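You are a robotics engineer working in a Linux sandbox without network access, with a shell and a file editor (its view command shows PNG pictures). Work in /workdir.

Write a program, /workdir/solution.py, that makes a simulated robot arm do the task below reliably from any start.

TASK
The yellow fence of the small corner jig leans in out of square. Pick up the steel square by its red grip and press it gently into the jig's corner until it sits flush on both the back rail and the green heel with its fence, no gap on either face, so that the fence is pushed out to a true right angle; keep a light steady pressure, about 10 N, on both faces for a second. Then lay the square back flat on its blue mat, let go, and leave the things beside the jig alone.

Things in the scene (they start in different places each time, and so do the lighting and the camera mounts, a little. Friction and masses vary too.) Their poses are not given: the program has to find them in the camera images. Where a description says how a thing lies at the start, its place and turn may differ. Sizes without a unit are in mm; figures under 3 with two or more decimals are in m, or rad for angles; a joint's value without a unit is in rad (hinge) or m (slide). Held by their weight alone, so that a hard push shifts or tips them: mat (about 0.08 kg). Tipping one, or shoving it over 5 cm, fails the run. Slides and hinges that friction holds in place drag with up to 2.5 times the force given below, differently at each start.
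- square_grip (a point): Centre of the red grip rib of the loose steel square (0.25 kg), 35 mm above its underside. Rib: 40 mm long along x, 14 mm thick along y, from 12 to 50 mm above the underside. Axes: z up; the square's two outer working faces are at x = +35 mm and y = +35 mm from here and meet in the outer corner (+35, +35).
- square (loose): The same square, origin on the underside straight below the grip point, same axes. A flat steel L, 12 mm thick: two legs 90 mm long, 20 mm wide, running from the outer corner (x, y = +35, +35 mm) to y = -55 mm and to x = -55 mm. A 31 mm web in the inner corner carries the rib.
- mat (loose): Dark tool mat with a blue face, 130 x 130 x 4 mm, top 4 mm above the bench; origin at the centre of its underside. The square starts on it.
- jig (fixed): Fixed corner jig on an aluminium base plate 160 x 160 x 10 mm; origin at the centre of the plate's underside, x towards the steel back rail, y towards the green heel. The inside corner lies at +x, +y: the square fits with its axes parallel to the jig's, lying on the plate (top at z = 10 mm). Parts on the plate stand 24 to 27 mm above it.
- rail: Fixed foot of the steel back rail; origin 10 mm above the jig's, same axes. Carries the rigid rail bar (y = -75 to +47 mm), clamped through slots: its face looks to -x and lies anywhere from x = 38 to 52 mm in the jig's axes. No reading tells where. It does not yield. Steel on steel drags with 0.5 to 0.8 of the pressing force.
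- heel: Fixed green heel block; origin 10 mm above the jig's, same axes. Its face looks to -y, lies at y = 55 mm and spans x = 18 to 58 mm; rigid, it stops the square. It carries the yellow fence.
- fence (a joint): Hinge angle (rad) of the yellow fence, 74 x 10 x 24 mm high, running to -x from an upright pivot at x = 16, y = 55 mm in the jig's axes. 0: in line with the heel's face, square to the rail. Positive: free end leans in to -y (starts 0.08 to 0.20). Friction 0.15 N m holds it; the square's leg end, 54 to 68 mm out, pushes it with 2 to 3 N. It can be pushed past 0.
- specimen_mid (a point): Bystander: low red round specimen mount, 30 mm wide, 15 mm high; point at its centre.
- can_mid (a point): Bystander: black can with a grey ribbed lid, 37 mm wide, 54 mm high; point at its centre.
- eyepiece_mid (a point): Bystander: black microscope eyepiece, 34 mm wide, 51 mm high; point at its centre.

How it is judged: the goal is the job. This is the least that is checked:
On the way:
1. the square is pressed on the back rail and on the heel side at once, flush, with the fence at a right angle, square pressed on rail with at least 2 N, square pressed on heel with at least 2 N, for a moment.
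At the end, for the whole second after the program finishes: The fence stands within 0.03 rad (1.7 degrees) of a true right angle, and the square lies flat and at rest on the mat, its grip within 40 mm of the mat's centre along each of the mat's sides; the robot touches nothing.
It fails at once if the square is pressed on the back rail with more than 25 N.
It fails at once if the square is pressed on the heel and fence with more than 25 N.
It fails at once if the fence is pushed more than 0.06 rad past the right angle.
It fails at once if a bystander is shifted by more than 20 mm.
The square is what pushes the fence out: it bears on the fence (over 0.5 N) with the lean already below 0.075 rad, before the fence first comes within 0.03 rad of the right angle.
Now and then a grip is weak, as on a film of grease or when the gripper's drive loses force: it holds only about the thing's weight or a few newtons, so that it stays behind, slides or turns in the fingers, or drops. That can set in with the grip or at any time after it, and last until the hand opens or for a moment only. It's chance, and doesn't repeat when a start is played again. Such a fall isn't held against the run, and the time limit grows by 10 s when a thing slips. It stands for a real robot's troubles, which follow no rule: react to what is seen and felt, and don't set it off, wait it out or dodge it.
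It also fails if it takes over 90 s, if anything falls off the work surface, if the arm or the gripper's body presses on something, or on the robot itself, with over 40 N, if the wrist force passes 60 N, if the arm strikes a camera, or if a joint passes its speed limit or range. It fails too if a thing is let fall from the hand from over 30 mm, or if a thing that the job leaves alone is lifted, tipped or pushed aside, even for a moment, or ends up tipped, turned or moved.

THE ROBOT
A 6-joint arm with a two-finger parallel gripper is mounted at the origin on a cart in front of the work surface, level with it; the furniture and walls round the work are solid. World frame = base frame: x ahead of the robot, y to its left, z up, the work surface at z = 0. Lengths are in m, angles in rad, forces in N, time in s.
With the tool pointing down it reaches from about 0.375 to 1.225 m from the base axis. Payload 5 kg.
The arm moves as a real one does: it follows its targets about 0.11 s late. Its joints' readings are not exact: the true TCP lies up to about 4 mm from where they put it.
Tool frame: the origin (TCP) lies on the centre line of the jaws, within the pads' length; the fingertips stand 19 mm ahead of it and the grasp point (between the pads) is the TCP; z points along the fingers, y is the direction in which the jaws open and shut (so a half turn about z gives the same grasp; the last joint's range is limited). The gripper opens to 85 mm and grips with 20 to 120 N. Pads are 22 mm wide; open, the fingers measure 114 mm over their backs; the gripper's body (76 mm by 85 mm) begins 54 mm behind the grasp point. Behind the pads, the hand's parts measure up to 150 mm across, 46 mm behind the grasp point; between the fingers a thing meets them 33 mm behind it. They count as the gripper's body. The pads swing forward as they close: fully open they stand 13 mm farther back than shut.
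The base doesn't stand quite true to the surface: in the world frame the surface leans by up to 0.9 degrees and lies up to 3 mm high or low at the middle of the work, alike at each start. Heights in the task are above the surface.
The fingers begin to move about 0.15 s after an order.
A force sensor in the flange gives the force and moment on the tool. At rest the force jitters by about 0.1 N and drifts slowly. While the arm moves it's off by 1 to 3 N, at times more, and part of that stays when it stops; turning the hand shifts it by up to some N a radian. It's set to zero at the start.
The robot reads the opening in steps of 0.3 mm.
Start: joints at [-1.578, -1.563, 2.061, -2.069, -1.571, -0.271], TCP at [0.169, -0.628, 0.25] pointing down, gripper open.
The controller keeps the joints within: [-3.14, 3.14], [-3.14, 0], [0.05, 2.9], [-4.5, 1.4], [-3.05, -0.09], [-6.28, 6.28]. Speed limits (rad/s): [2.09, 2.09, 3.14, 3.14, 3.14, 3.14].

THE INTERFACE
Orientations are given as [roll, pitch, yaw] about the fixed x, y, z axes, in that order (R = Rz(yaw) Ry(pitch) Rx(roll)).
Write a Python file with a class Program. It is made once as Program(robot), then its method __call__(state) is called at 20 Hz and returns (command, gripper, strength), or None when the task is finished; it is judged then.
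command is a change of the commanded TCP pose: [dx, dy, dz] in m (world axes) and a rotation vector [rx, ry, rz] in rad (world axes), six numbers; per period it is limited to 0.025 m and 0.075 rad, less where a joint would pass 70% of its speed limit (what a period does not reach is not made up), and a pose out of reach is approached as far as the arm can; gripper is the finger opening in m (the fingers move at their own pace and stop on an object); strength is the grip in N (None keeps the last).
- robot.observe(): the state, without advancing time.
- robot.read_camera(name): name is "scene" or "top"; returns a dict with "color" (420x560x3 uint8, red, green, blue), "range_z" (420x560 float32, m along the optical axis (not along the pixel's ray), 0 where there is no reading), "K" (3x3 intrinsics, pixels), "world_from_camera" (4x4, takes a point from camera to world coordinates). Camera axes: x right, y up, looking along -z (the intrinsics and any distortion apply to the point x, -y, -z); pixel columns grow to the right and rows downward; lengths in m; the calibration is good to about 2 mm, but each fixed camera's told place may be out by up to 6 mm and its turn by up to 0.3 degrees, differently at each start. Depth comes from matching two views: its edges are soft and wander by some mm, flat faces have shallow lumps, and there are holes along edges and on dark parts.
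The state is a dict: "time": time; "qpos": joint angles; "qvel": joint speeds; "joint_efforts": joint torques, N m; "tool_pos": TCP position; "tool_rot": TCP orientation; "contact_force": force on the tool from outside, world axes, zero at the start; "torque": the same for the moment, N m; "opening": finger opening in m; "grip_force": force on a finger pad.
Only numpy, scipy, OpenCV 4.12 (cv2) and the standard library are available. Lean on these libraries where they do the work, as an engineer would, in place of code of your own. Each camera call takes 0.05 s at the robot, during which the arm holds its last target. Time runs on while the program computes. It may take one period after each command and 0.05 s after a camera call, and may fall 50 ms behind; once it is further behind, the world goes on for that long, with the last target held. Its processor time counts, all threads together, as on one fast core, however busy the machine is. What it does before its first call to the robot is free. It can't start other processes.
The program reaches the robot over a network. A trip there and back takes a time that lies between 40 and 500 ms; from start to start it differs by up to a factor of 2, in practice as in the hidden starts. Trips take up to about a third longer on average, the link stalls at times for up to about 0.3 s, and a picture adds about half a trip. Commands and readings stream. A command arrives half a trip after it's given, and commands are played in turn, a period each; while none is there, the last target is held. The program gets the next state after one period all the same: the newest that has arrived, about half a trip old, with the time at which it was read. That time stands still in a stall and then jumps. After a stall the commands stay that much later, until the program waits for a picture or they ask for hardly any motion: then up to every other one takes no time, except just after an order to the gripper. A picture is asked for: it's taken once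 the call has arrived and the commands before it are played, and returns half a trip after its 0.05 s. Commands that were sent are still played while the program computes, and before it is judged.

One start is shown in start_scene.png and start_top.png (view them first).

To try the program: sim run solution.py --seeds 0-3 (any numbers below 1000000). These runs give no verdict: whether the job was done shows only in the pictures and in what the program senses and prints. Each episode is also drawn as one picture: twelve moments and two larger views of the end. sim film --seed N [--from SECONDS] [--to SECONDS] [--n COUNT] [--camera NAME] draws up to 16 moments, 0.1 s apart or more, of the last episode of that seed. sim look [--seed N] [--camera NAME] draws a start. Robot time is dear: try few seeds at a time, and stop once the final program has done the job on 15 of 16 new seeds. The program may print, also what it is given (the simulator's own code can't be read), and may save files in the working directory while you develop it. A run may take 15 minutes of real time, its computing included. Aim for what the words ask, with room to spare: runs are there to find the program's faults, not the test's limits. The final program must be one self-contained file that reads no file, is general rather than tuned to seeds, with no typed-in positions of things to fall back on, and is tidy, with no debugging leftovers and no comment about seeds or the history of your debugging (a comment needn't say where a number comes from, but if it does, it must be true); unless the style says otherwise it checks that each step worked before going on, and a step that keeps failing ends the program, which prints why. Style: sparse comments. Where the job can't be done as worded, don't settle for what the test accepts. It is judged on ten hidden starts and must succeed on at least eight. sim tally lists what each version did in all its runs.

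View /workdir/start_scene.png

View /workdir/start_top.png

```bash
cd /workdir; ls -la; sim --help; sim run --help; sim film --help; sim look --help; nproc; python3 -c "import matplotlib; print(1)"; python3 --version
```

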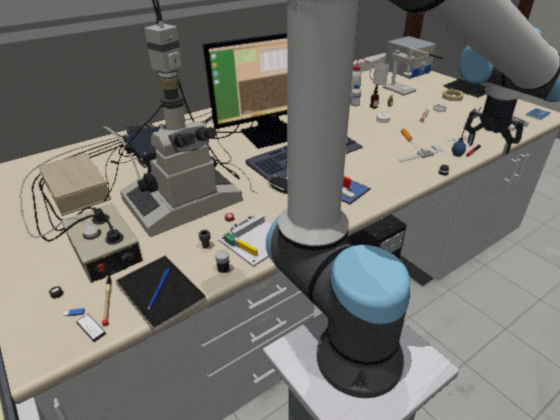

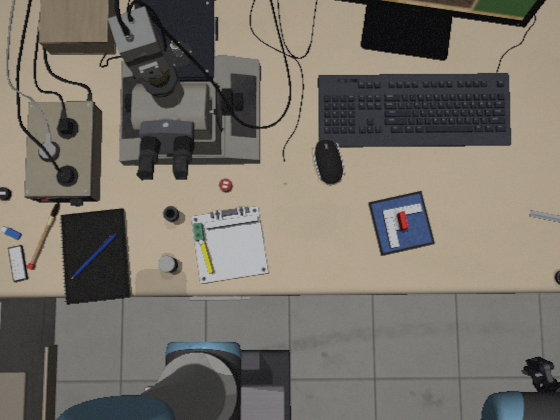

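```text
total 736
drwxr-xr-x  3 agent agent   4096 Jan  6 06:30 .
drwxr-xr-x 23 root  root    4096 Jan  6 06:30 ..
drwxr-xr-x  2 agent agent   4096 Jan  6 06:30 pics
-rw-r--r--  1 agent agent 377825 Jan  1  1970 start_scene.png
-rw-r--r--  1 agent agent 356858 Jan  1  1970 start_top.png
usage: sim [-h] {run,look,film,tally} ...

positional arguments:
  {run,look,film,tally}

options:
  -h, --help            show this help message and exit
usage: sim run [-h] [--seeds SEEDS] [--film] program

positional arguments:
  program

options:
  -h, --help     show this help message and exit
  --seeds SEEDS
  --film
usage: sim film [-h] [--seed SEED] [--from START] [--to STOP] [--n N]
                [--camera CAMERA]

options:
  -h, --help       show this help message and exit
  --seed SEED
  --from START
  --to STOP
  --n N
  --camera CAMERA
usage: sim look [-h] [--seed SEED] [--camera CAMERA]

options:
  -h, --help       show this help message and exit
  --seed SEED
  --camera CAMERA
4
Python 3.13.15
Traceback (most recent call last):
  File "<string>", line 1, in <module>
    import matplotlib; print(1)
    ^^^^^^^^^^^^^^^^^
ModuleNotFoundError: No module named 'matplotlib'
```

```bash
cd /workdir; mkdir -p data; cat > grab.py <<'E'
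import numpy as np, pickle, os, time
class Program:
    def __init__(s, robot):
        s.r=robot
    def __call__(s, st):
        out={'st':st,'top':[],'scene':[]}
        for i in range(4):
            out['top'].append(s.r.read_camera('top')); print(s.r.observe()['time'])
        out['scene'].append(s.r.read_camera('scene'))
        n=len(os.listdir('data'))
        pickle.dump(out,open(f'data/g{n}.pkl','wb'))
        print(n,st if n==0 else '', out['top'][0]['K'], out['top'][0]['world_from_camera'], out['top'][0].keys())
        return None
E
time sim run grab.py --seeds 0-5; ls data pics
```

```text
seed 0: ran (3.3 s)
  peaks (forces smoothed over 0.04 s; joint_speed as a share of its limit): {'wrist_N': 0.06, 'joint_speed': 0.0}
  printed:
    0.2667
    0.6417
    1.05
    1.475
    3  [[590.16075552   0.         281.86707291]
     [  0.         590.16075552 222.3325249 ]
     [  0.           0.           1.        ]] [[ 0.0026403   0.99305031 -0.11766099  0.37049136]
     [-0.999966    0.00354101  0.0074467  -0.11968863]
     [ 0.00781159  0.11763733  0.9930259   1.36280186]
     [ 0.          0.          0.          1.        ]] dict_keys(['color', 'range_z', 'K', 'world_from_camera'])
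seed 1: ran (2.59 s)
  peaks (forces smoothed over 0.04 s; joint_speed as a share of its limit): {'wrist_N': 0.06, 'joint_speed': 0.0}
  printed:
    0.175
    0.4583
    0.7
    0.975
    0 {'time': 0.0, 'qpos': array([-1.5779988 , -1.56329675,  2.06120106, -2.06880448, -1.57079886,
           -0.27099669]), 'qvel': array([ 0.00016717,  0.00036072, -0.00057149, -0.00033842,  0.00257617,
            0.00029008]), 'joint_efforts': array([ 6.31630749e-02, -4.26135853e+01, -4.13187353e+01, -4.12059196e+00,
           -8.81904868e-03,  5.05710078e-03]), 'tool_pos': array([ 0.16948395, -0.62753455,  0.250344  ]), 'tool_rot': array([ 3.14156241e+00, -9.93839260e-05, -1.30700211e+00]), 'contact_force': array([0., 0., 0.]), 'torque': array([0.00508438, 0.00338939, 0.00191585]), 'grip_force': 0.0, 'opening': 0.085408} [[590.16075552   0.         281.86707291]
     [  0.         590.16075552 222.3325249 ]
     [  0.           0.           1.        ]] [[-0.01927013  0.99546302 -0.09317747  0.37028219]
     [-0.99975675 -0.01818508  0.01248009 -0.13040565]
     [ 0.01072903  0.09339529  0.9955713   1.35838092]
     [ 0.          0.          0.          1.        ]] dict_keys(['color', 'range_z', 'K', 'world_from_camera'])
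seed 2: ran (2.7 s)
  peaks (forces smoothed over 0.04 s; joint_speed as a share of its limit): {'wrist_N': 0.06, 'joint_speed': 0.0}
  printed:
    0.2
    0.4583
    0.75
    1.025
    2  [[590.16075552   0.         281.86707291]
     [  0.         590.16075552 222.3325249 ]
     [  0.           0.           1.        ]] [[-2.92837780e-02  9.93018623e-01 -1.14264931e-01  3.56459492e-01]
     [-9.99571099e-01 -2.91237882e-02  3.06965592e-03 -1.37758884e-01]
     [-2.79602144e-04  1.14305813e-01  9.93445571e-01  1.38724889e+00]
     [ 0.00000000e+00  0.00000000e+00  0.00000000e+00  1.00000000e+00]] dict_keys(['color', 'range_z', 'K', 'world_from_camera'])
seed 3: ran (2.88 s)
  peaks (forces smoothed over 0.04 s; joint_speed as a share of its limit): {'wrist_N': 0.06, 'joint_speed': 0.0}
  printed:
    0.225
    0.55
    0.8583
    1.1667
    1  [[590.16075552   0.         281.86707291]
     [  0.         590.16075552 222.3325249 ]
     [  0.           0.           1.        ]] [[-0.01246278  0.99483793 -0.10070831  0.37172638]
     [-0.99992022 -0.01219207  0.00330319 -0.13821502]
     [ 0.0020583   0.10074144  0.99491051  1.38221842]
     [ 0.          0.          0.          1.        ]] dict_keys(['color', 'range_z', 'K', 'world_from_camera'])
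seed 4: ran (2.59 s)
  peaks (forces smoothed over 0.04 s; joint_speed as a share of its limit): {'wrist_N': 0.06, 'joint_speed': 0.0}
  printed:
    0.1833
    0.4417
    0.7
    0.9583
    4  [[590.16075552   0.         281.86707291]
     [  0.         590.16075552 222.3325249 ]
     [  0.           0.           1.        ]] [[-0.03282329  0.99227912 -0.11960255  0.37248338]
     [-0.99940258 -0.03128975  0.0146779  -0.13221906]
     [ 0.01082224  0.12001287  0.99271335  1.35499656]
     [ 0.          0.          0.          1.        ]] dict_keys(['color', 'range_z', 'K', 'world_from_camera'])
seed 5: ran (2.62 s)
  peaks (forces smoothed over 0.04 s; joint_speed as a share of its limit): {'wrist_N': 0.06, 'joint_speed': 0.0}
  printed:
    0.175
    0.4583
    0.725
    1.0
    5  [[590.16075552   0.         281.86707291]
     [  0.         590.16075552 222.3325249 ]
     [  0.           0.           1.        ]] [[-0.01980433  0.99190721 -0.1254108   0.34680429]
     [-0.99977575 -0.01870658  0.00992498 -0.13185669]
     [ 0.00749865  0.12557924  0.99205525  1.38491913]
     [ 0.          0.          0.          1.        ]] dict_keys(['color', 'range_z', 'K', 'world_from_camera'])
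6 run
data:
g0.pkl
g1.pkl
g2.pkl
g3.pkl
g4.pkl
g5.pkl

pics:

real	0m20.490s
user	0m0.035s
sys	0m0.008s
```

```bash
cd /workdir; cat > v.py <<'E'
import numpy as np, pickle, cv2
def cloud(c):
    K=c['K'];T=c['world_from_camera'];z=c['range_z']
    v,u=np.mgrid[:420,:560]
    P=np.stack([(u-K[0,2])/K[0,0]*z,-(v-K[1,2])/K[1,1]*z,-z],-1)
    return P@T[:3,:3].T+T[:3,3]
if __name__=='__main__':
  rows=[];rd=[]
  for n in range(6):
    d=pickle.load(open(f'data/g{n}.pkl','rb'))
    im=np.mean([c['color'] for c in d['top']],0).astype(np.uint8)
    rows.append(cv2.resize(im[140:320,130:500,::-1],None,fx=2.4,fy=2.4,interpolation=cv2.INTER_CUBIC))
    P=cloud(d['top'][0]); h=np.clip((P[...,2]+.01)/.07*255,0,255).astype(np.uint8)
    h=cv2.applyColorMap(h,cv2.COLORMAP_TURBO); h[d['top'][0]['range_z']==0]=0
    rd.append(cv2.resize(h[140:320,130:500],None,fx=2.4,fy=2.4,interpolation=cv2.INTER_NEAREST))
    print(np.std(d['top'][0]['color'].astype(float)-d['top'][1]['color']), np.median(np.abs(d['top'][0]['range_z']-d['top'][1]['range_z'])))
  cv2.imwrite('a.png',np.vstack([np.hstack(rows[i:i+2]) for i in (0,2,4)]))
  cv2.imwrite('b.png',np.vstack([np.hstack(rd[i:i+2]) for i in (0,2,4)]))
E
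python3 v.py
```

View /workdir/a.png

View /workdir/b.png

```text
2.5342237527251092 0.003525734
2.5121697054519765 0.0035470724
2.5685677441278054 0.003623724
2.5053853472283913 0.00350976
2.5568392498701047 0.0034739375
2.597773353131035 0.0035585165
```

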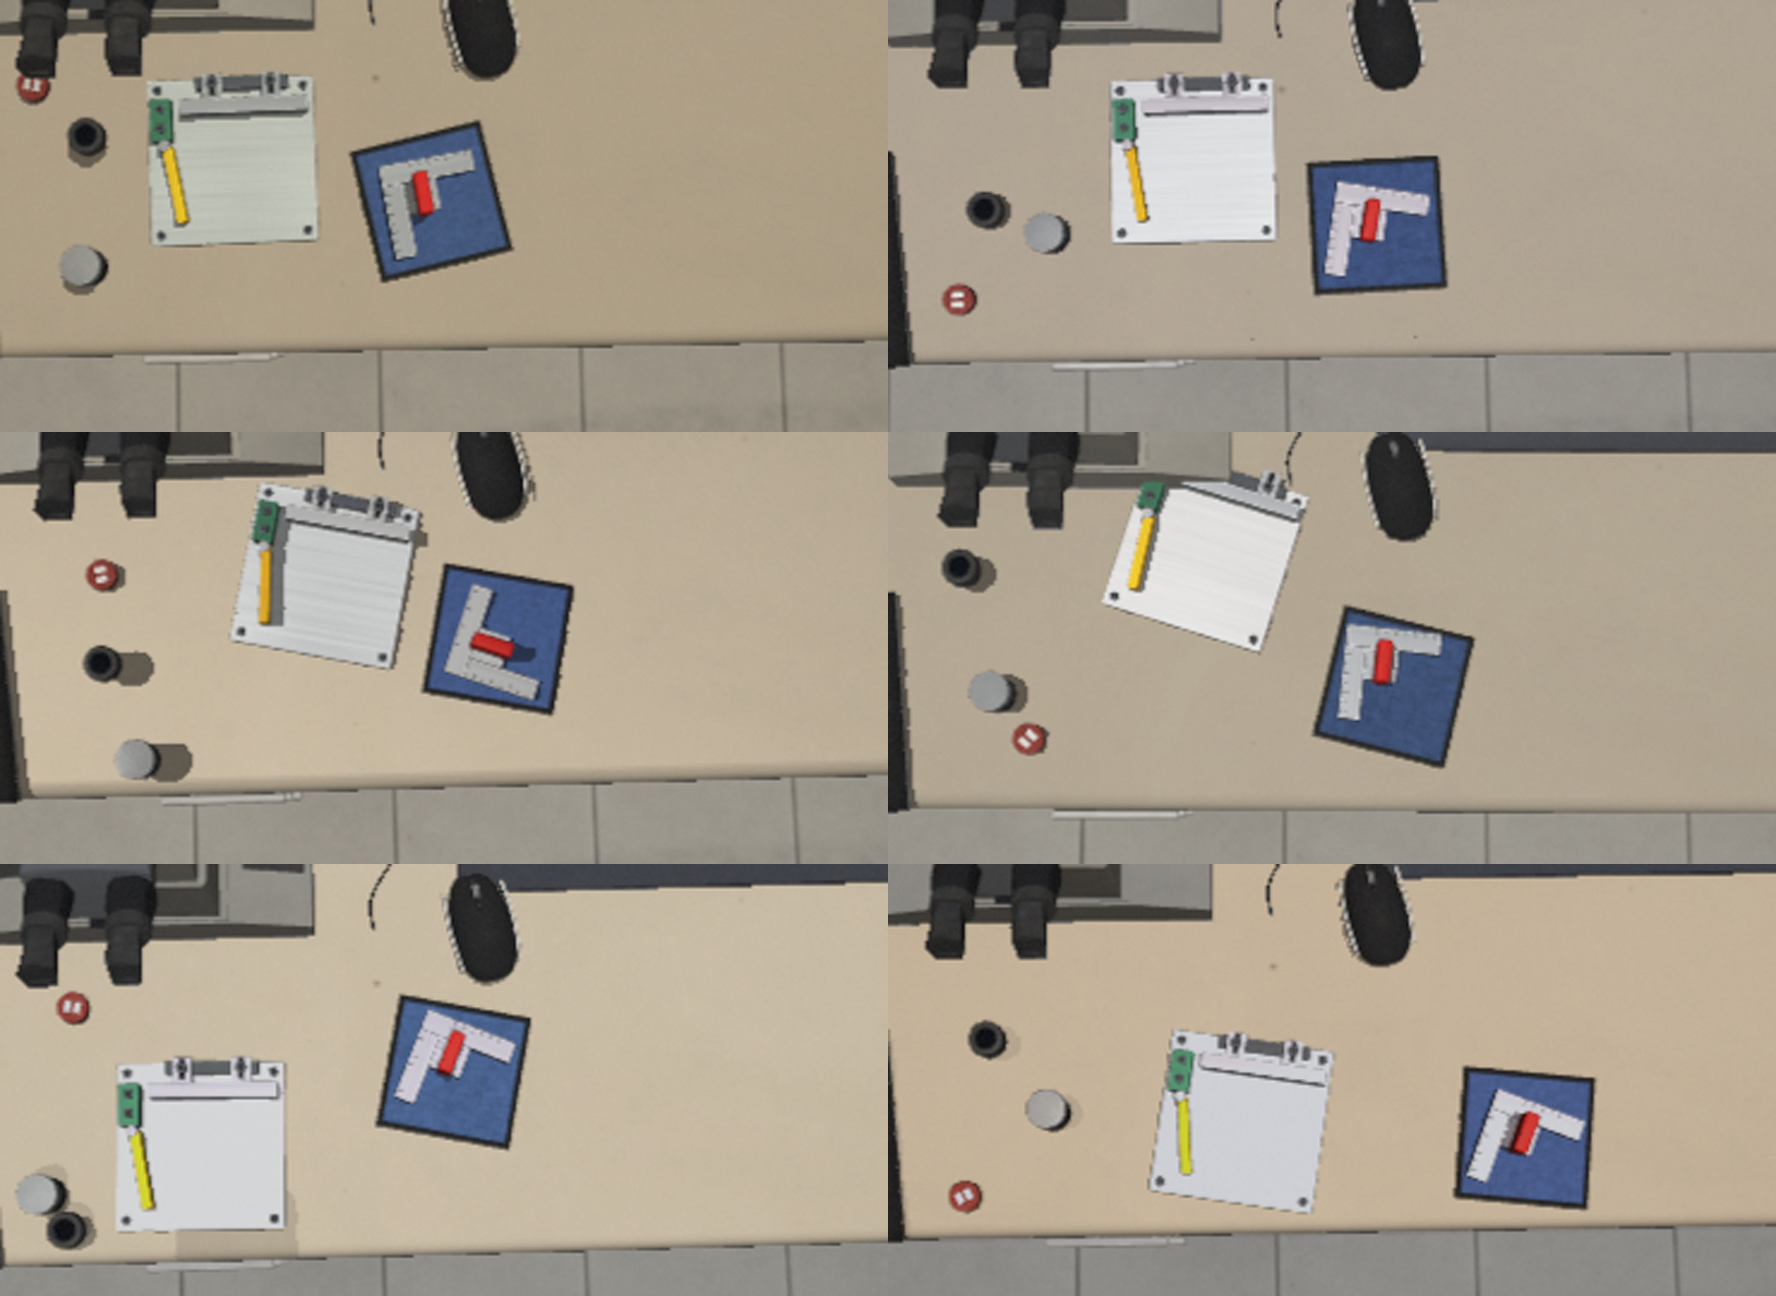

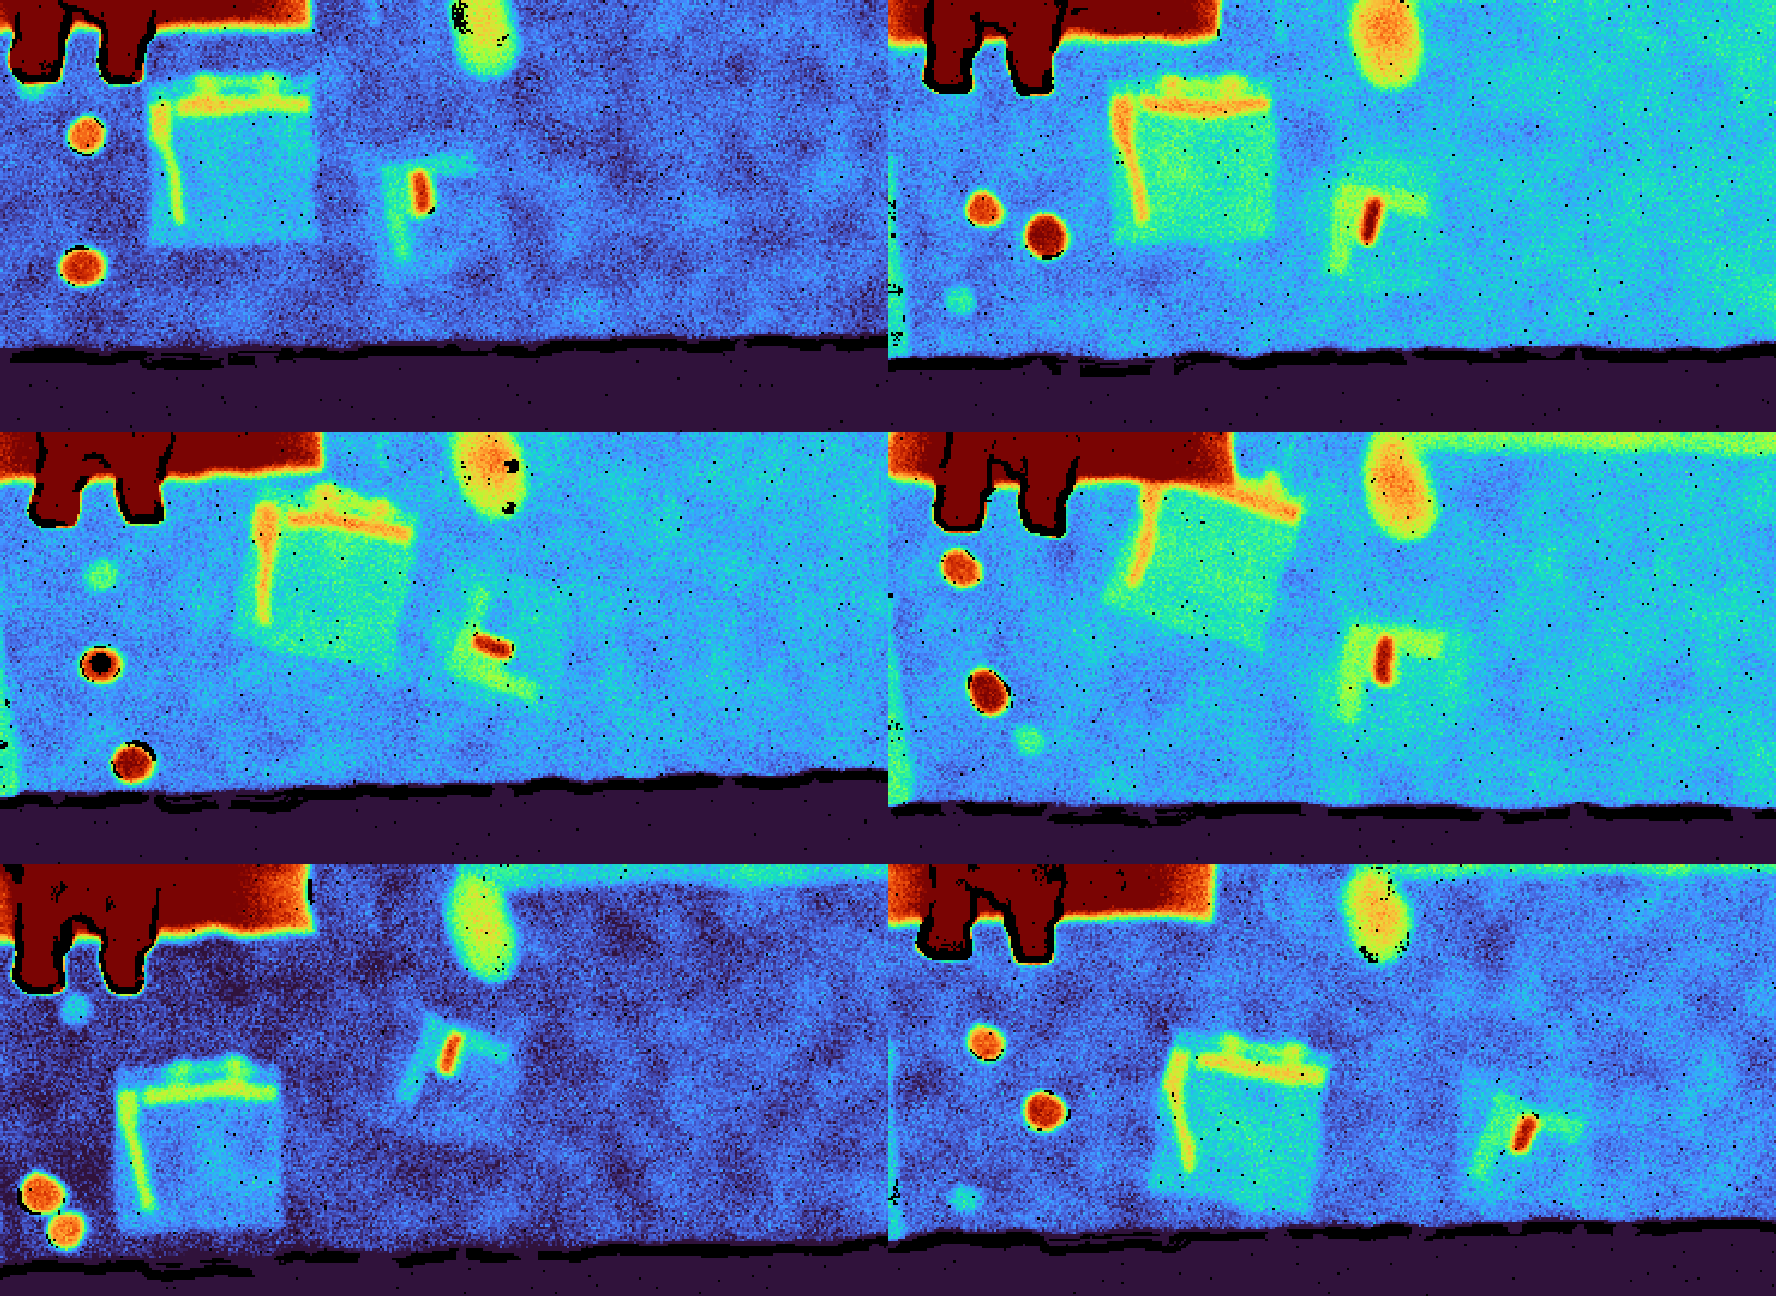

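```bash
cd /workdir; cat > v2.py <<'E'
from v import *
rows=[]
for n in range(6):
    d=pickle.load(open(f'data/g{n}.pkl','rb'))
    im=np.mean([c['color'] for c in d['top']],0).astype(np.uint8)
    hsv=cv2.cvtColor(im,cv2.COLOR_RGB2HSV)
    m=(hsv[...,0]>20)&(hsv[...,0]<36)&(hsv[...,1]>150)&(hsv[...,2]>120); m[:140]=0
    v,u=np.argwhere(m).mean(0).astype(int)
    rows.append(cv2.resize(im[v-62:v+38,u-30:u+70,::-1],None,fx=6,fy=6,interpolation=cv2.INTER_CUBIC))
    P=np.mean([cloud(c) for c in d['top']],0); ok=np.all([c['range_z']>0 for c in d['top']],0)
    Q=P[ok&(abs(P[...,2])<.012)&(P[...,0]>.38)&(P[...,0]<.7)]
    for i in range(5):
        co=np.linalg.lstsq(np.c_[Q[:,0]-.5,Q[:,1]+.1,np.ones(len(Q))],Q[:,2],rcond=None)[0]
        r=Q[:,2]-np.c_[Q[:,0]-.5,Q[:,1]+.1,np.ones(len(Q))]@co; Q=Q[abs(r)<.005]
    print(n,co,P[v,u])
cv2.imwrite('a.png',np.vstack([np.hstack(rows[i:i+3]) for i in (0,3)]))
d=pickle.load(open('data/g2.pkl','rb'))
P=cloud(d['top'][0]);P=P[d['top'][0]['range_z']>0]
c=d['scene'][0];P=np.vstack([P,cloud(c)[c['range_z']>0]])
ys=np.arange(.25,-.5,-.03)
print('     ',' '.join('%4d'%round(y*100) for y in ys))
for x in np.arange(.85,.3,-.025):
    print('%.3f'%x,' '.join('%4d'%(1000*np.max(P[(abs(P[:,0]-x)<.0125)&(abs(P[:,1]-y)<.015),2],initial=0)) for y in ys))
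cv2.imwrite('b.png',cv2.resize(c['color'][...,::-1],None,fx=2.5,fy=2.5,interpolation=cv2.INTER_CUBIC))
print(c['K'],c['world_from_camera'])
E
python3 v2.py
```

View /workdir/a.png

View /workdir/b.png

```text
0 [-6.12323844e-05 -8.72065427e-04 -1.42170939e-03] [0.51256273 0.03346565 0.02731411]
1 [ 0.00153467 -0.00910788  0.00471358] [ 0.5241007  -0.03064235  0.03488922]
2 [ 0.00775856 -0.00316778  0.00426364] [ 0.55961562 -0.04648136  0.03669162]
3 [ 0.00187173 -0.00533226  0.00549692] [ 0.60364154 -0.02273529  0.03676324]
4 [-0.0026136  -0.00359263 -0.00435794] [0.43833837 0.06201726 0.02583604]
5 [-1.96361703e-03 -5.13108854e-03 -3.27159286e-05] [ 0.44836896 -0.07763755  0.02917382]
        25   22   19   16   13   10    7    4    1   -2   -5   -8  -11  -14  -17  -20  -23  -26  -29  -32  -35  -38  -41  -44  -47
0.850   14   66  205  352  198  413  450  405  597  208   82   72   95   36   21   15   20   36   37   41   46   44   41  230   43
0.825   28   80  117  335  399  201  504  603  537  332  125  109  103   23   17   13   20   36   37   42   43   44  250   42   43
0.800   11   80  145  197  458    0  554  555  549  288  169  141   66   17   22   13   20   38   41   43   40   40   39   40   41
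0.775   24   62  146  184  447  563  589  603  552  278  200  141   65   34   24   12   15   43   42   40   28  296   42   41   40
0.750   18   62  125  174  305  574  618  597  553  303  196   95   86   48   11   11   16   39   37   35  304   39   42   42   38
0.725   22   60   96  147  307  566  631  579  529  307  155  124   89   10   13   12   22   34   29   37   35   29   28   31   30
0.700   28   57   69  193  308  564  576  564  312  314   79   66   54   14   17   13   35   42   40  255   21   18   21   19   20
0.675   25   57   67  144  299  326  487  328  323  300   80   65   57   14   14   12   38   47   45   17   16   13   13   10   13
0.650   13   42   49  148  158  332  331  329  330   68   64   50   36   28   33   13   33   43   42   16   12   13   14   14   15
0.625   12    8   15  158  254  342  341  341  339   35   43   45   45   47   39   27   13  288   36   11   11   14   14   15   15
0.600   13   11    8   11  276  348  348  350  349   36   44   30   32   45   44   33  584  340   13   13   13   11   14   17   13
0.575   11   15   11    7   24  353  350  353  352   19   40   18   22   21   21   19  587   19   12   10   14   11   12   13   14
0.550   19   19   10    9   15  327   10   13   17   22   42   18   22   19   20  589   18   23   16   16   14   14   13   13   13
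0.525   20   21    9    9   10   25   10   11   13   25   34   19   21   25   20  395   20   26   15   18   14   14   14   14   13
0.500   26   19    9    8   53   54    9   11    9   13   20   22   34   32  134   17   42   62   50   16   12   13   20   22   13
0.475   29   21   10    9   55   56   12   14   11   12   12   23   27  169  416   14   24   60   52   16   10   25   12   13   14
0.450   19   21   14    8    8   11   10   10   12   10   17    9   15  451   10   13   13   28   24   18   18   18   15   11   20
0.425   24   22   17    8   13   34   36   11    9   45   10    9  457   11   10   13   10   10   16   15   11   12   13   12   11
0.400   23   24   19   10   12   63   64    9    9   57   10  218   13   10   10   12   11   10   11   23   11   13   13   12   13
0.375   24   24   23   10    9   61   61    8   25   20   13  244   14   12    9   10    8    9   11   12   12   14   11   11    9
0.350   17   14   10    0    0    0    0    0  114    0  341    0    0    0    0    0    0    0   14    0    0    0    0    0    0
0.325    0    0    0    0    0    0    0  125    0    0  490    0    0    0    0    0    0    0    1    0    0    0    0    0    0
[[431.1396079    0.         281.82600184]
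 [  0.         431.1396079  206.77346418]
 [  0.           0.           1.        ]] [[-0.58024612  0.48313244 -0.65566568 -0.36537598]
 [-0.81443422 -0.34087434  0.46957596  0.46646174]
 [ 0.00336777  0.8064662   0.5912706   0.83357621]
 [ 0.          0.          0.          1.        ]]
```

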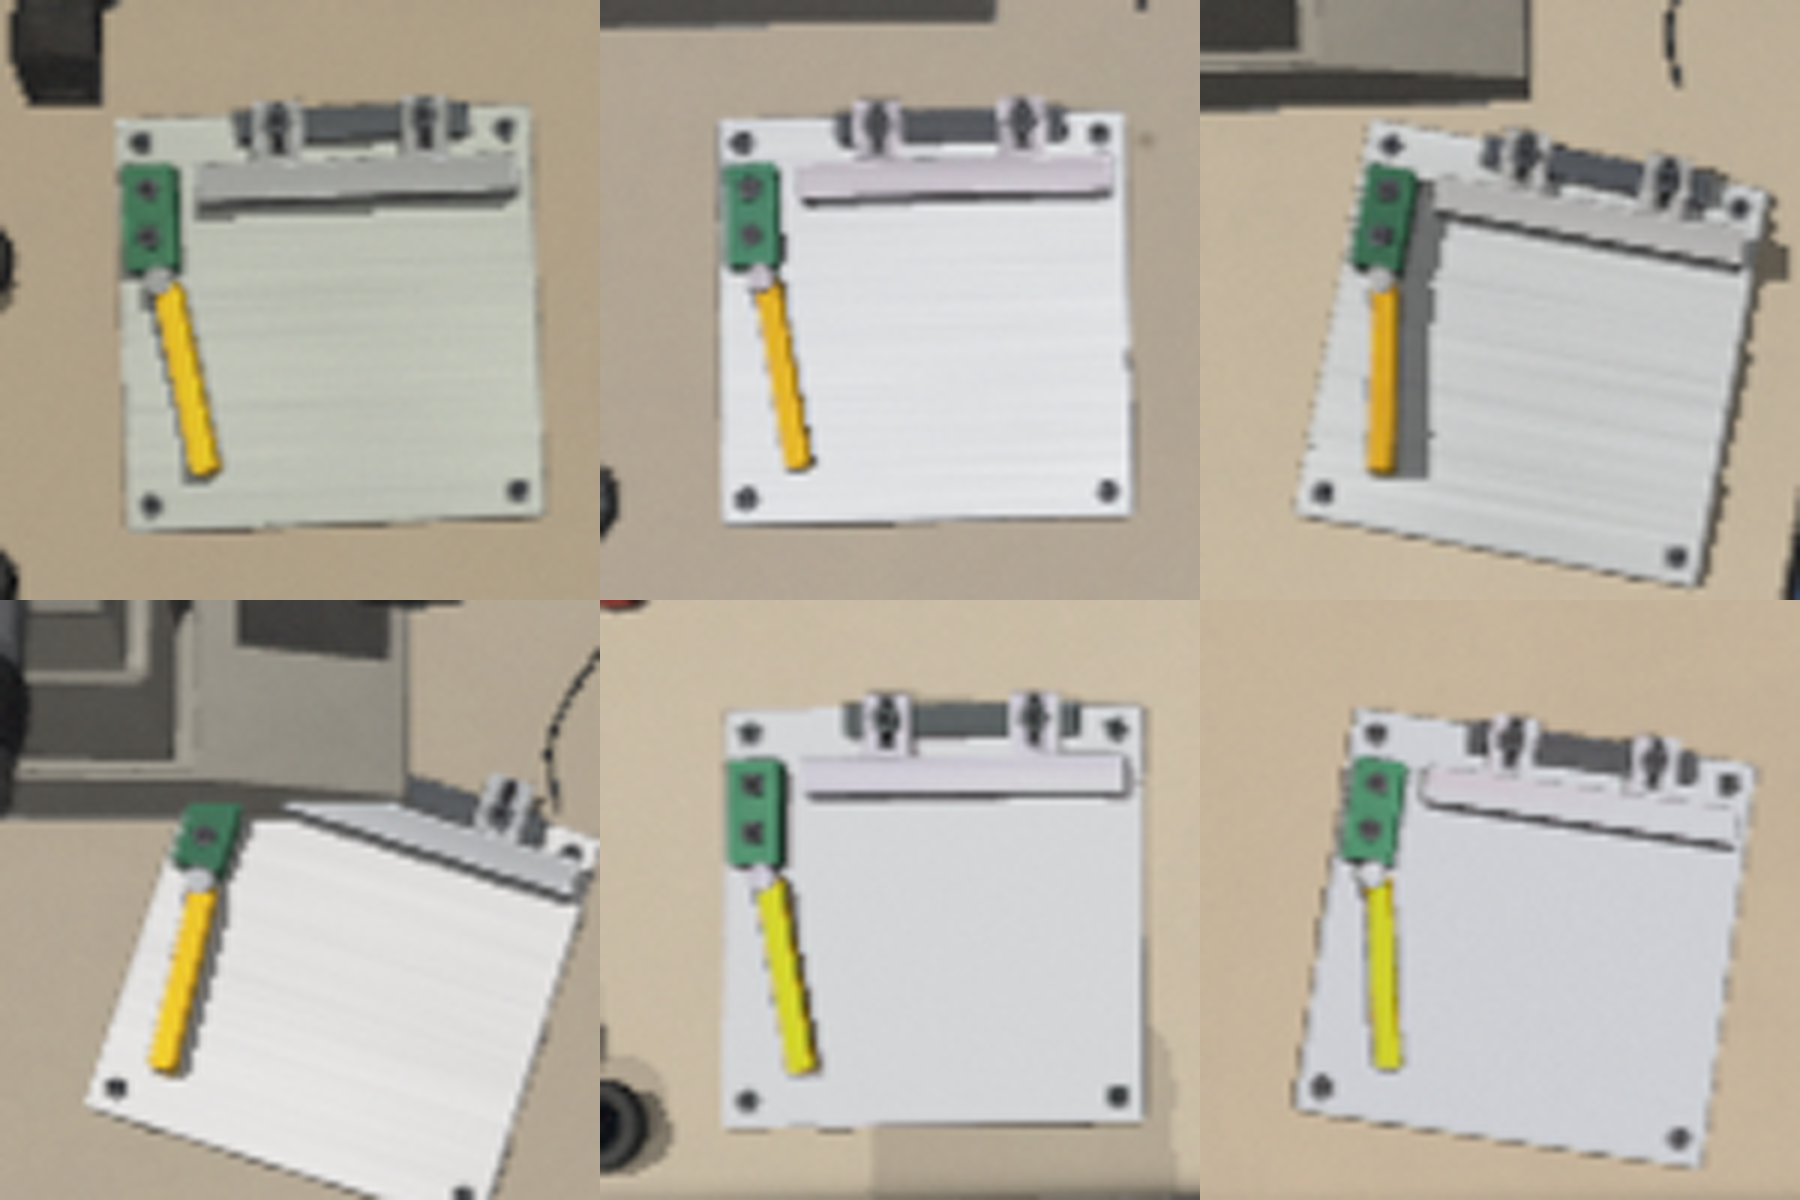

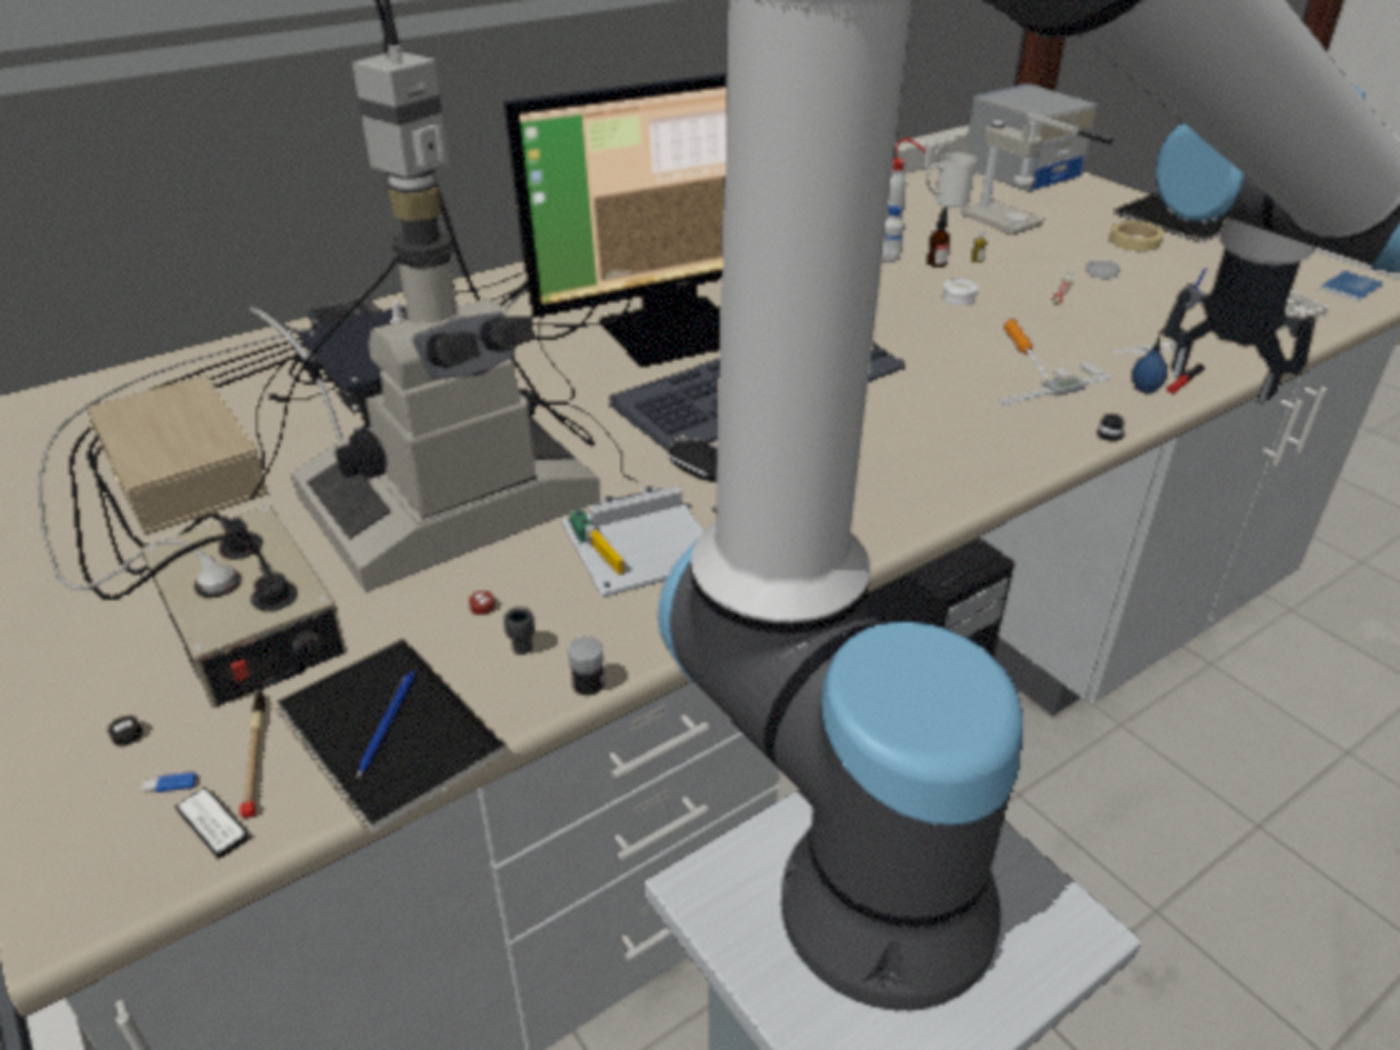

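```bash
cd /workdir; cat > part_vision.py <<'E'
"""Square up the fence of the corner jig with the steel square, then put the square back."""
from collections import deque

import cv2
import numpy as np
from scipy.ndimage import gaussian_filter1d, map_coordinates
from scipy.optimize import least_squares
from scipy.spatial.transform import Rotation

MM = 1e-3
DT = 0.05

# Boxes are (x0, x1, y0, y1, z0, z1) in their owner's axes.
RIB = np.array([-20, 20, -7, 7, 12, 50]) * MM
FENCE = np.array([-74, -4, 0, 10, 11, 35]) * MM
PIVOT = np.array([16, 55]) * MM
HEEL_CENTRE = np.array([38, 65]) * MM
HEEL_FACE = 55 * MM
PLATE_HALF, PLATE_TOP, PARTS_TOP, MAT_TOP = 80 * MM, 10 * MM, 35 * MM, 4 * MM
FACE, LEG_END = 35 * MM, -55 * MM


class Failure(Exception):
    """A step did not work and cannot be put right."""


def turn(angle):
    c, s = np.cos(angle), np.sin(angle)
    return np.array([[c, -s], [s, c]])


def wrap(angle, period=2 * np.pi):
    return (angle + period / 2) % period - period / 2


def place(pose, points):
    """Points given in the axes of the planar pose (x, y, yaw), in world axes."""
    return np.asarray(points) @ turn(pose[2]).T + pose[:2]


def grid(xs, ys):
    return np.stack(np.meshgrid(xs, ys), -1).reshape(-1, 2)


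class View:
    """What the top camera sees. Heights are taken above the bench plane."""

    def __init__(self, frames):
        self.K, self.T = frames[0]["K"], frames[0]["world_from_camera"]
        self.rgb = np.mean([f["color"] for f in frames], 0, dtype=np.float32)
        self.hue, self.sat, self.val = cv2.split(cv2.cvtColor(self.rgb / 255, cv2.COLOR_RGB2HSV))
        ranges = np.array([f["range_z"] for f in frames])
        count = (ranges > 0).sum(0)
        depth = np.where(count > 0, ranges.sum(0) / np.maximum(count, 1), np.nan)
        rows, cols = np.indices(depth.shape)
        self.cloud = self.T[:3, 3] + self.rays(np.stack([cols, rows], -1)) * depth[..., None]
        self.plane = self.fit_bench()
        self.height = self.cloud[..., 2] - self.bench(self.cloud[..., :2])

    def rays(self, pixels):
        xy = (pixels - self.K[:2, 2]) / np.diag(self.K)[:2] * [1, -1]
        return xy @ self.T[:3, :2].T - self.T[:3, 2]

    def fit_bench(self):
        points = self.cloud[::3, ::3].reshape(-1, 3)
        points = points[(np.abs(points[:, 2]) < 0.025) & (np.hypot(points[:, 0], points[:, 1]) < 0.9)]
        if len(points) < 500:
            raise Failure("the bench is not in view")
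        design = np.c_[points[:, :2], np.ones(len(points))]
        plane = np.array([0, 0, np.median(points[:, 2])])
        for band in np.array([10, 7, 5, 4, 4, 4]) * MM:
            near = np.abs(points[:, 2] - design @ plane) < band
            plane = np.linalg.lstsq(design[near], points[near, 2], rcond=None)[0]
        return plane

    def bench(self, xy):
        return xy @ self.plane[:2] + self.plane[2]

    def project(self, xy, height):
        world = np.concatenate([xy, (self.bench(xy) + height)[..., None]], -1)
        local = (world - self.T[:3, 3]) @ self.T[:3, :3]
        return local[..., :2] / local[..., 2:] * [-1, 1] * np.diag(self.K)[:2] + self.K[:2, 2]

    def unproject(self, pixels, height):
        rays, eye = self.rays(pixels), self.T[:3, 3]
        reach = (self.bench(eye[:2]) + height - eye[2]) / (rays[..., 2] - rays[..., :2] @ self.plane[:2])
        return eye[:2] + rays[..., :2] * reach[..., None]

    def sample(self, image, xy, height):
        pixels = self.project(xy, height)
        return map_coordinates(image, [pixels[..., 1], pixels[..., 0]], order=1, mode="nearest")

    def blobs(self, hue, spread, saturation, heights, min_area):
        """Patches of one colour and height, as (pixels, median height)."""
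        mask = (np.abs(wrap(self.hue - hue, 360)) < spread) & (self.sat > saturation) & (self.val > 0.12)
        count, labels, stats, _ = cv2.connectedComponentsWithStats(mask.astype(np.uint8))
        for label in 1 + np.flatnonzero(stats[1:count, cv2.CC_STAT_AREA] >= min_area):
            rows, cols = np.nonzero(labels == label)
            known = self.height[rows, cols]
            known = known[np.isfinite(known)]
            if len(known) and heights[0] < np.median(known) < heights[1]:
                yield np.c_[cols, rows].astype(float), np.median(known)

    def rectangle(self, pixels, height):
        """Pose (x along the long side), length and width of the rectangle round a patch."""
        points = (self.unproject(pixels, height) / MM).astype(np.float32)
        centre, (length, width), degrees = cv2.minAreaRect(points)
        if length < width:
            length, width, degrees = width, length, degrees + 90
        return np.array([centre[0] * MM, centre[1] * MM, np.radians(degrees)]), length * MM, width * MM

    def fit_box(self, box, pose, cover, lift=0.0):
        """Refine a box's pose so that its silhouette matches the image `cover`."""
        corners = np.tile(grid(box[:2], box[2:4]), (2, 1))
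        heights = np.repeat(box[4:], 4) + lift
        outline = self.project(place(pose, corners), heights)
        low = np.maximum(outline.min(0).astype(int) - 4, 0)
        high = np.minimum(outline.max(0).astype(int) + 6, cover.shape[::-1])
        pixels = grid(np.arange(low[0], high[0]), np.arange(low[1], high[1]))
        seen = cover[pixels[:, 1], pixels[:, 0]]
        seen = np.clip((seen - np.median(seen[seen < seen.max() / 3])) / np.percentile(seen, 92), 0, 1)

        def misfit(p):
            points = self.project(place(p, corners), heights)
            hull = points[cv2.convexHull(points.astype(np.float32), returnPoints=False).ravel()]
            along = np.roll(hull, -1, 0) - hull
            normals = along[:, ::-1] * [1, -1] / np.linalg.norm(along, axis=1)[:, None]
            outside = (pixels @ normals.T - (hull * normals).sum(1)).max(1)
            return 0.5 - 0.5 * np.tanh((outside - p[3]) / 0.8) - seen

        return least_squares(misfit, np.r_[pose, 0], x_scale=[MM, MM, 0.03, 0.5], max_nfev=20).x[:3]

    def find_square(self):
        """Pose of the square and the height of its underside."""
        best = None
        legs = np.vstack([grid(np.arange(-48, -20, 3), [21, 25, 29]),
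                          grid([21, 25, 29], np.arange(-48, -15, 3))]) * MM
        red, green, blue = cv2.split(self.rgb)
        for pixels, height in self.blobs(0, 14, 0.55, (0.03, 0.1), 50):
            pose, length, width = self.rectangle(pixels, height - 15 * MM)
            if not (32 * MM < length < 56 * MM and 9 * MM < width < 27 * MM):
                continue
            levels = [np.nanmedian(self.sample(self.height, place(pose, side * legs), 20 * MM))
                      for side in (1, -1)]
            contrast = abs(levels[0] - levels[1])
            if contrast > 3 * MM and (best is None or contrast > best[0]):
                pose[2] += np.pi * (levels[1] > levels[0])
                best = contrast, pose, max(levels) - RIB[4]
        if best is None:
            return None
        _, pose, underside = best
        redness = (red - np.maximum(green, blue)) / (red + 30)
        return self.fit_box(RIB, pose, np.maximum(redness - 0.12, 0), underside), underside

    def find_mat(self):
        for pixels, _ in self.blobs(220, 20, 0.35, (-0.005, 0.012), 700):
            pose, length, width = self.rectangle(pixels, MAT_TOP)
            if 105 * MM < width and length < 135 * MM:
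                return pose
        return None

    def find_fence(self):
        """Pose of the fence's pivot and the centre of the heel that carries it."""
        heels = [self.unproject(pixels, PARTS_TOP).mean(0)
                 for pixels, _ in self.blobs(150, 30, 0.3, (0.018, 0.05), 30)]
        red, green, blue = cv2.split(self.rgb)
        yellowness = (np.minimum(red, green) - blue) / (green + 30)
        for pixels, _ in self.blobs(52, 18, 0.6, (0.015, 0.045), 60):
            pose, length, width = self.rectangle(pixels, 25 * MM)
            if not (55 * MM < length < 85 * MM and width < 18 * MM):
                continue
            for heel in heels:
                offset = (heel - pose[:2]) @ turn(pose[2])
                if 42 * MM < abs(offset[0]) < 75 * MM and abs(offset[1]) < 18 * MM:
                    pose[2] += np.pi * (offset[0] < 0)
                    pose[:2] = place(pose, [-FENCE[:2].mean(), -FENCE[2:4].mean()])
                    return self.fit_box(FENCE, pose, np.maximum(yellowness - 0.3, 0)), heel
        return None

    def fit_plate(self, fence):
        """Pose of the jig, from the border between its grey plate and the tinted bench."""
        tint = cv2.GaussianBlur(np.log((self.rgb[..., 2] + 8) / (self.rgb[..., 0] + 8)), (0, 0), 0.6)
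        span = np.arange(-72, 73, 3) * MM
        sides = [((-1, 0), span), ((0, -1), span[span < 30 * MM]), ((0, 1), span[span < 5 * MM])]
        normals = np.vstack([np.tile(n, (len(s), 1)) for n, s in sides])
        border = PLATE_HALF * normals + np.abs(normals[:, ::-1]) * np.concatenate([s for _, s in sides])[:, None]
        offsets = np.arange(-5, 5.1, 0.25) * MM

        def steps(pose):
            points = place(pose, border[:, None] + normals[:, None] * offsets[:, None])
            profile = self.sample(tint, points, PLATE_TOP - 2 * MM)
            return points, -gaussian_filter1d(profile, 3, axis=1, order=1, mode="nearest")

        guesses = [np.r_[fence[:2] - turn(yaw) @ PIVOT, yaw] for yaw in fence[2] - np.arange(-0.06, 0.28, 0.02)]
        pose = max(guesses, key=lambda guess: steps(guess)[1][:, 10:-10].mean())
        for _ in range(3):
            points, strength = steps(pose)
            edge = points[np.arange(len(points)), strength.argmax(1)]

            def gaps(p):
                return (((edge - p[:2]) @ turn(p[2]) * normals).sum(1) - PLATE_HALF - p[3]) / MM

            fit = least_squares(gaps, np.r_[pose, 0], loss="cauchy", f_scale=0.7, x_scale=[MM, MM, 0.01, MM])
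            pose = fit.x[:3]
        return pose if np.mean(np.abs(fit.fun) < 1.5) > 0.55 else None

    def find_rail(self, jig):
        """Rough x of the rail's face: the step up from the plate in the depth image."""
        xs = np.arange(20, 60, 0.5) * MM
        points = place(jig, grid(xs, np.arange(-68, 10, 2) * MM))
        profile = np.nanmedian(self.sample(self.height, points, 25 * MM).reshape(-1, len(xs)), 0)
        raised = profile > np.median(profile[:16]) + 12 * MM
        return np.clip(xs[raised.argmax()], 38 * MM, 52 * MM)
E
cat > tv.py <<'E'
from part_vision import *
import pickle,time,glob,sys
rows=[]
for fn in sorted(glob.glob('data/g*.pkl')):
    d=pickle.load(open(fn,'rb'))
    for k in (0,2):
        t=time.process_time()
        v=View(d['top'][k:k+2]); sq,u=v.find_square(); mat=v.find_mat(); fe,heel=v.find_fence(); jig=v.fit_plate(fe); rail=v.find_rail(jig)
        np.set_printoptions(precision=4,suppress=True,linewidth=200)
        print(fn,'%.2f'%(time.process_time()-t),sq,'%.4f'%u,mat,jig,'lean %.3f rail %.4f'%(wrap(fe[2]-jig[2]),rail),(fe[:2]-jig[:2])@turn(jig[2]),(heel-jig[:2])@turn(jig[2]),v.plane)
    S=5
    im=cv2.resize(v.rgb[...,::-1].astype(np.uint8),None,fx=S,fy=S,interpolation=cv2.INTER_CUBIC)
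    def poly(p,pts,h,c=(255,0,255)):
        q=(v.project(place(p,np.array(pts)*MM),h)+.5)*S-.5
        cv2.polylines(im,[np.round(q*16).astype(np.int32)],True,c,1,cv2.LINE_AA,4)
    poly(jig,[[-80,-80],[80,-80],[80,80],[-80,80]],.01)
    poly(jig,[[rail/MM,-75],[rail/MM,47]],.035)
    poly(jig,[[18,55],[58,55],[58,75],[18,75]],.035)
    poly(fe,[[-74,0],[0,0],[0,10],[-74,10]],.035)
    poly(sq,[[35,35],[35,-55],[15,-55],[15,15],[-55,15],[-55,35]],.016)
    poly(sq,[[-20,-7],[20,-7],[20,7],[-20,7]],.054,(0,255,0))
    poly(mat,[[-65,-65],[65,-65],[65,65],[-65,65]],.004)
    a=(v.project(jig[:2],0)*S).astype(int);b=(v.project(mat[:2],0)*S).astype(int)
    rows.append(np.hstack([im[c[1]-220:c[1]+220,c[0]-220:c[0]+220] for c in (a,b)]))
cv2.imwrite('a.png',np.vstack([np.hstack(rows[i:i+2]) for i in (0,2,4)]))
E
python3 tv.py
```

View /workdir/a.png

```text
Traceback (most recent call last):
  File "/workdir/tv.py", line 8, in <module>
    v=View(d['top'][k:k+2]); sq,u=v.find_square(); mat=v.find_mat(); fe,heel=v.find_fence(); jig=v.fit_plate(fe); rail=v.find_rail(jig)
                             ^^^^
TypeError: cannot unpack non-iterable NoneType object
```

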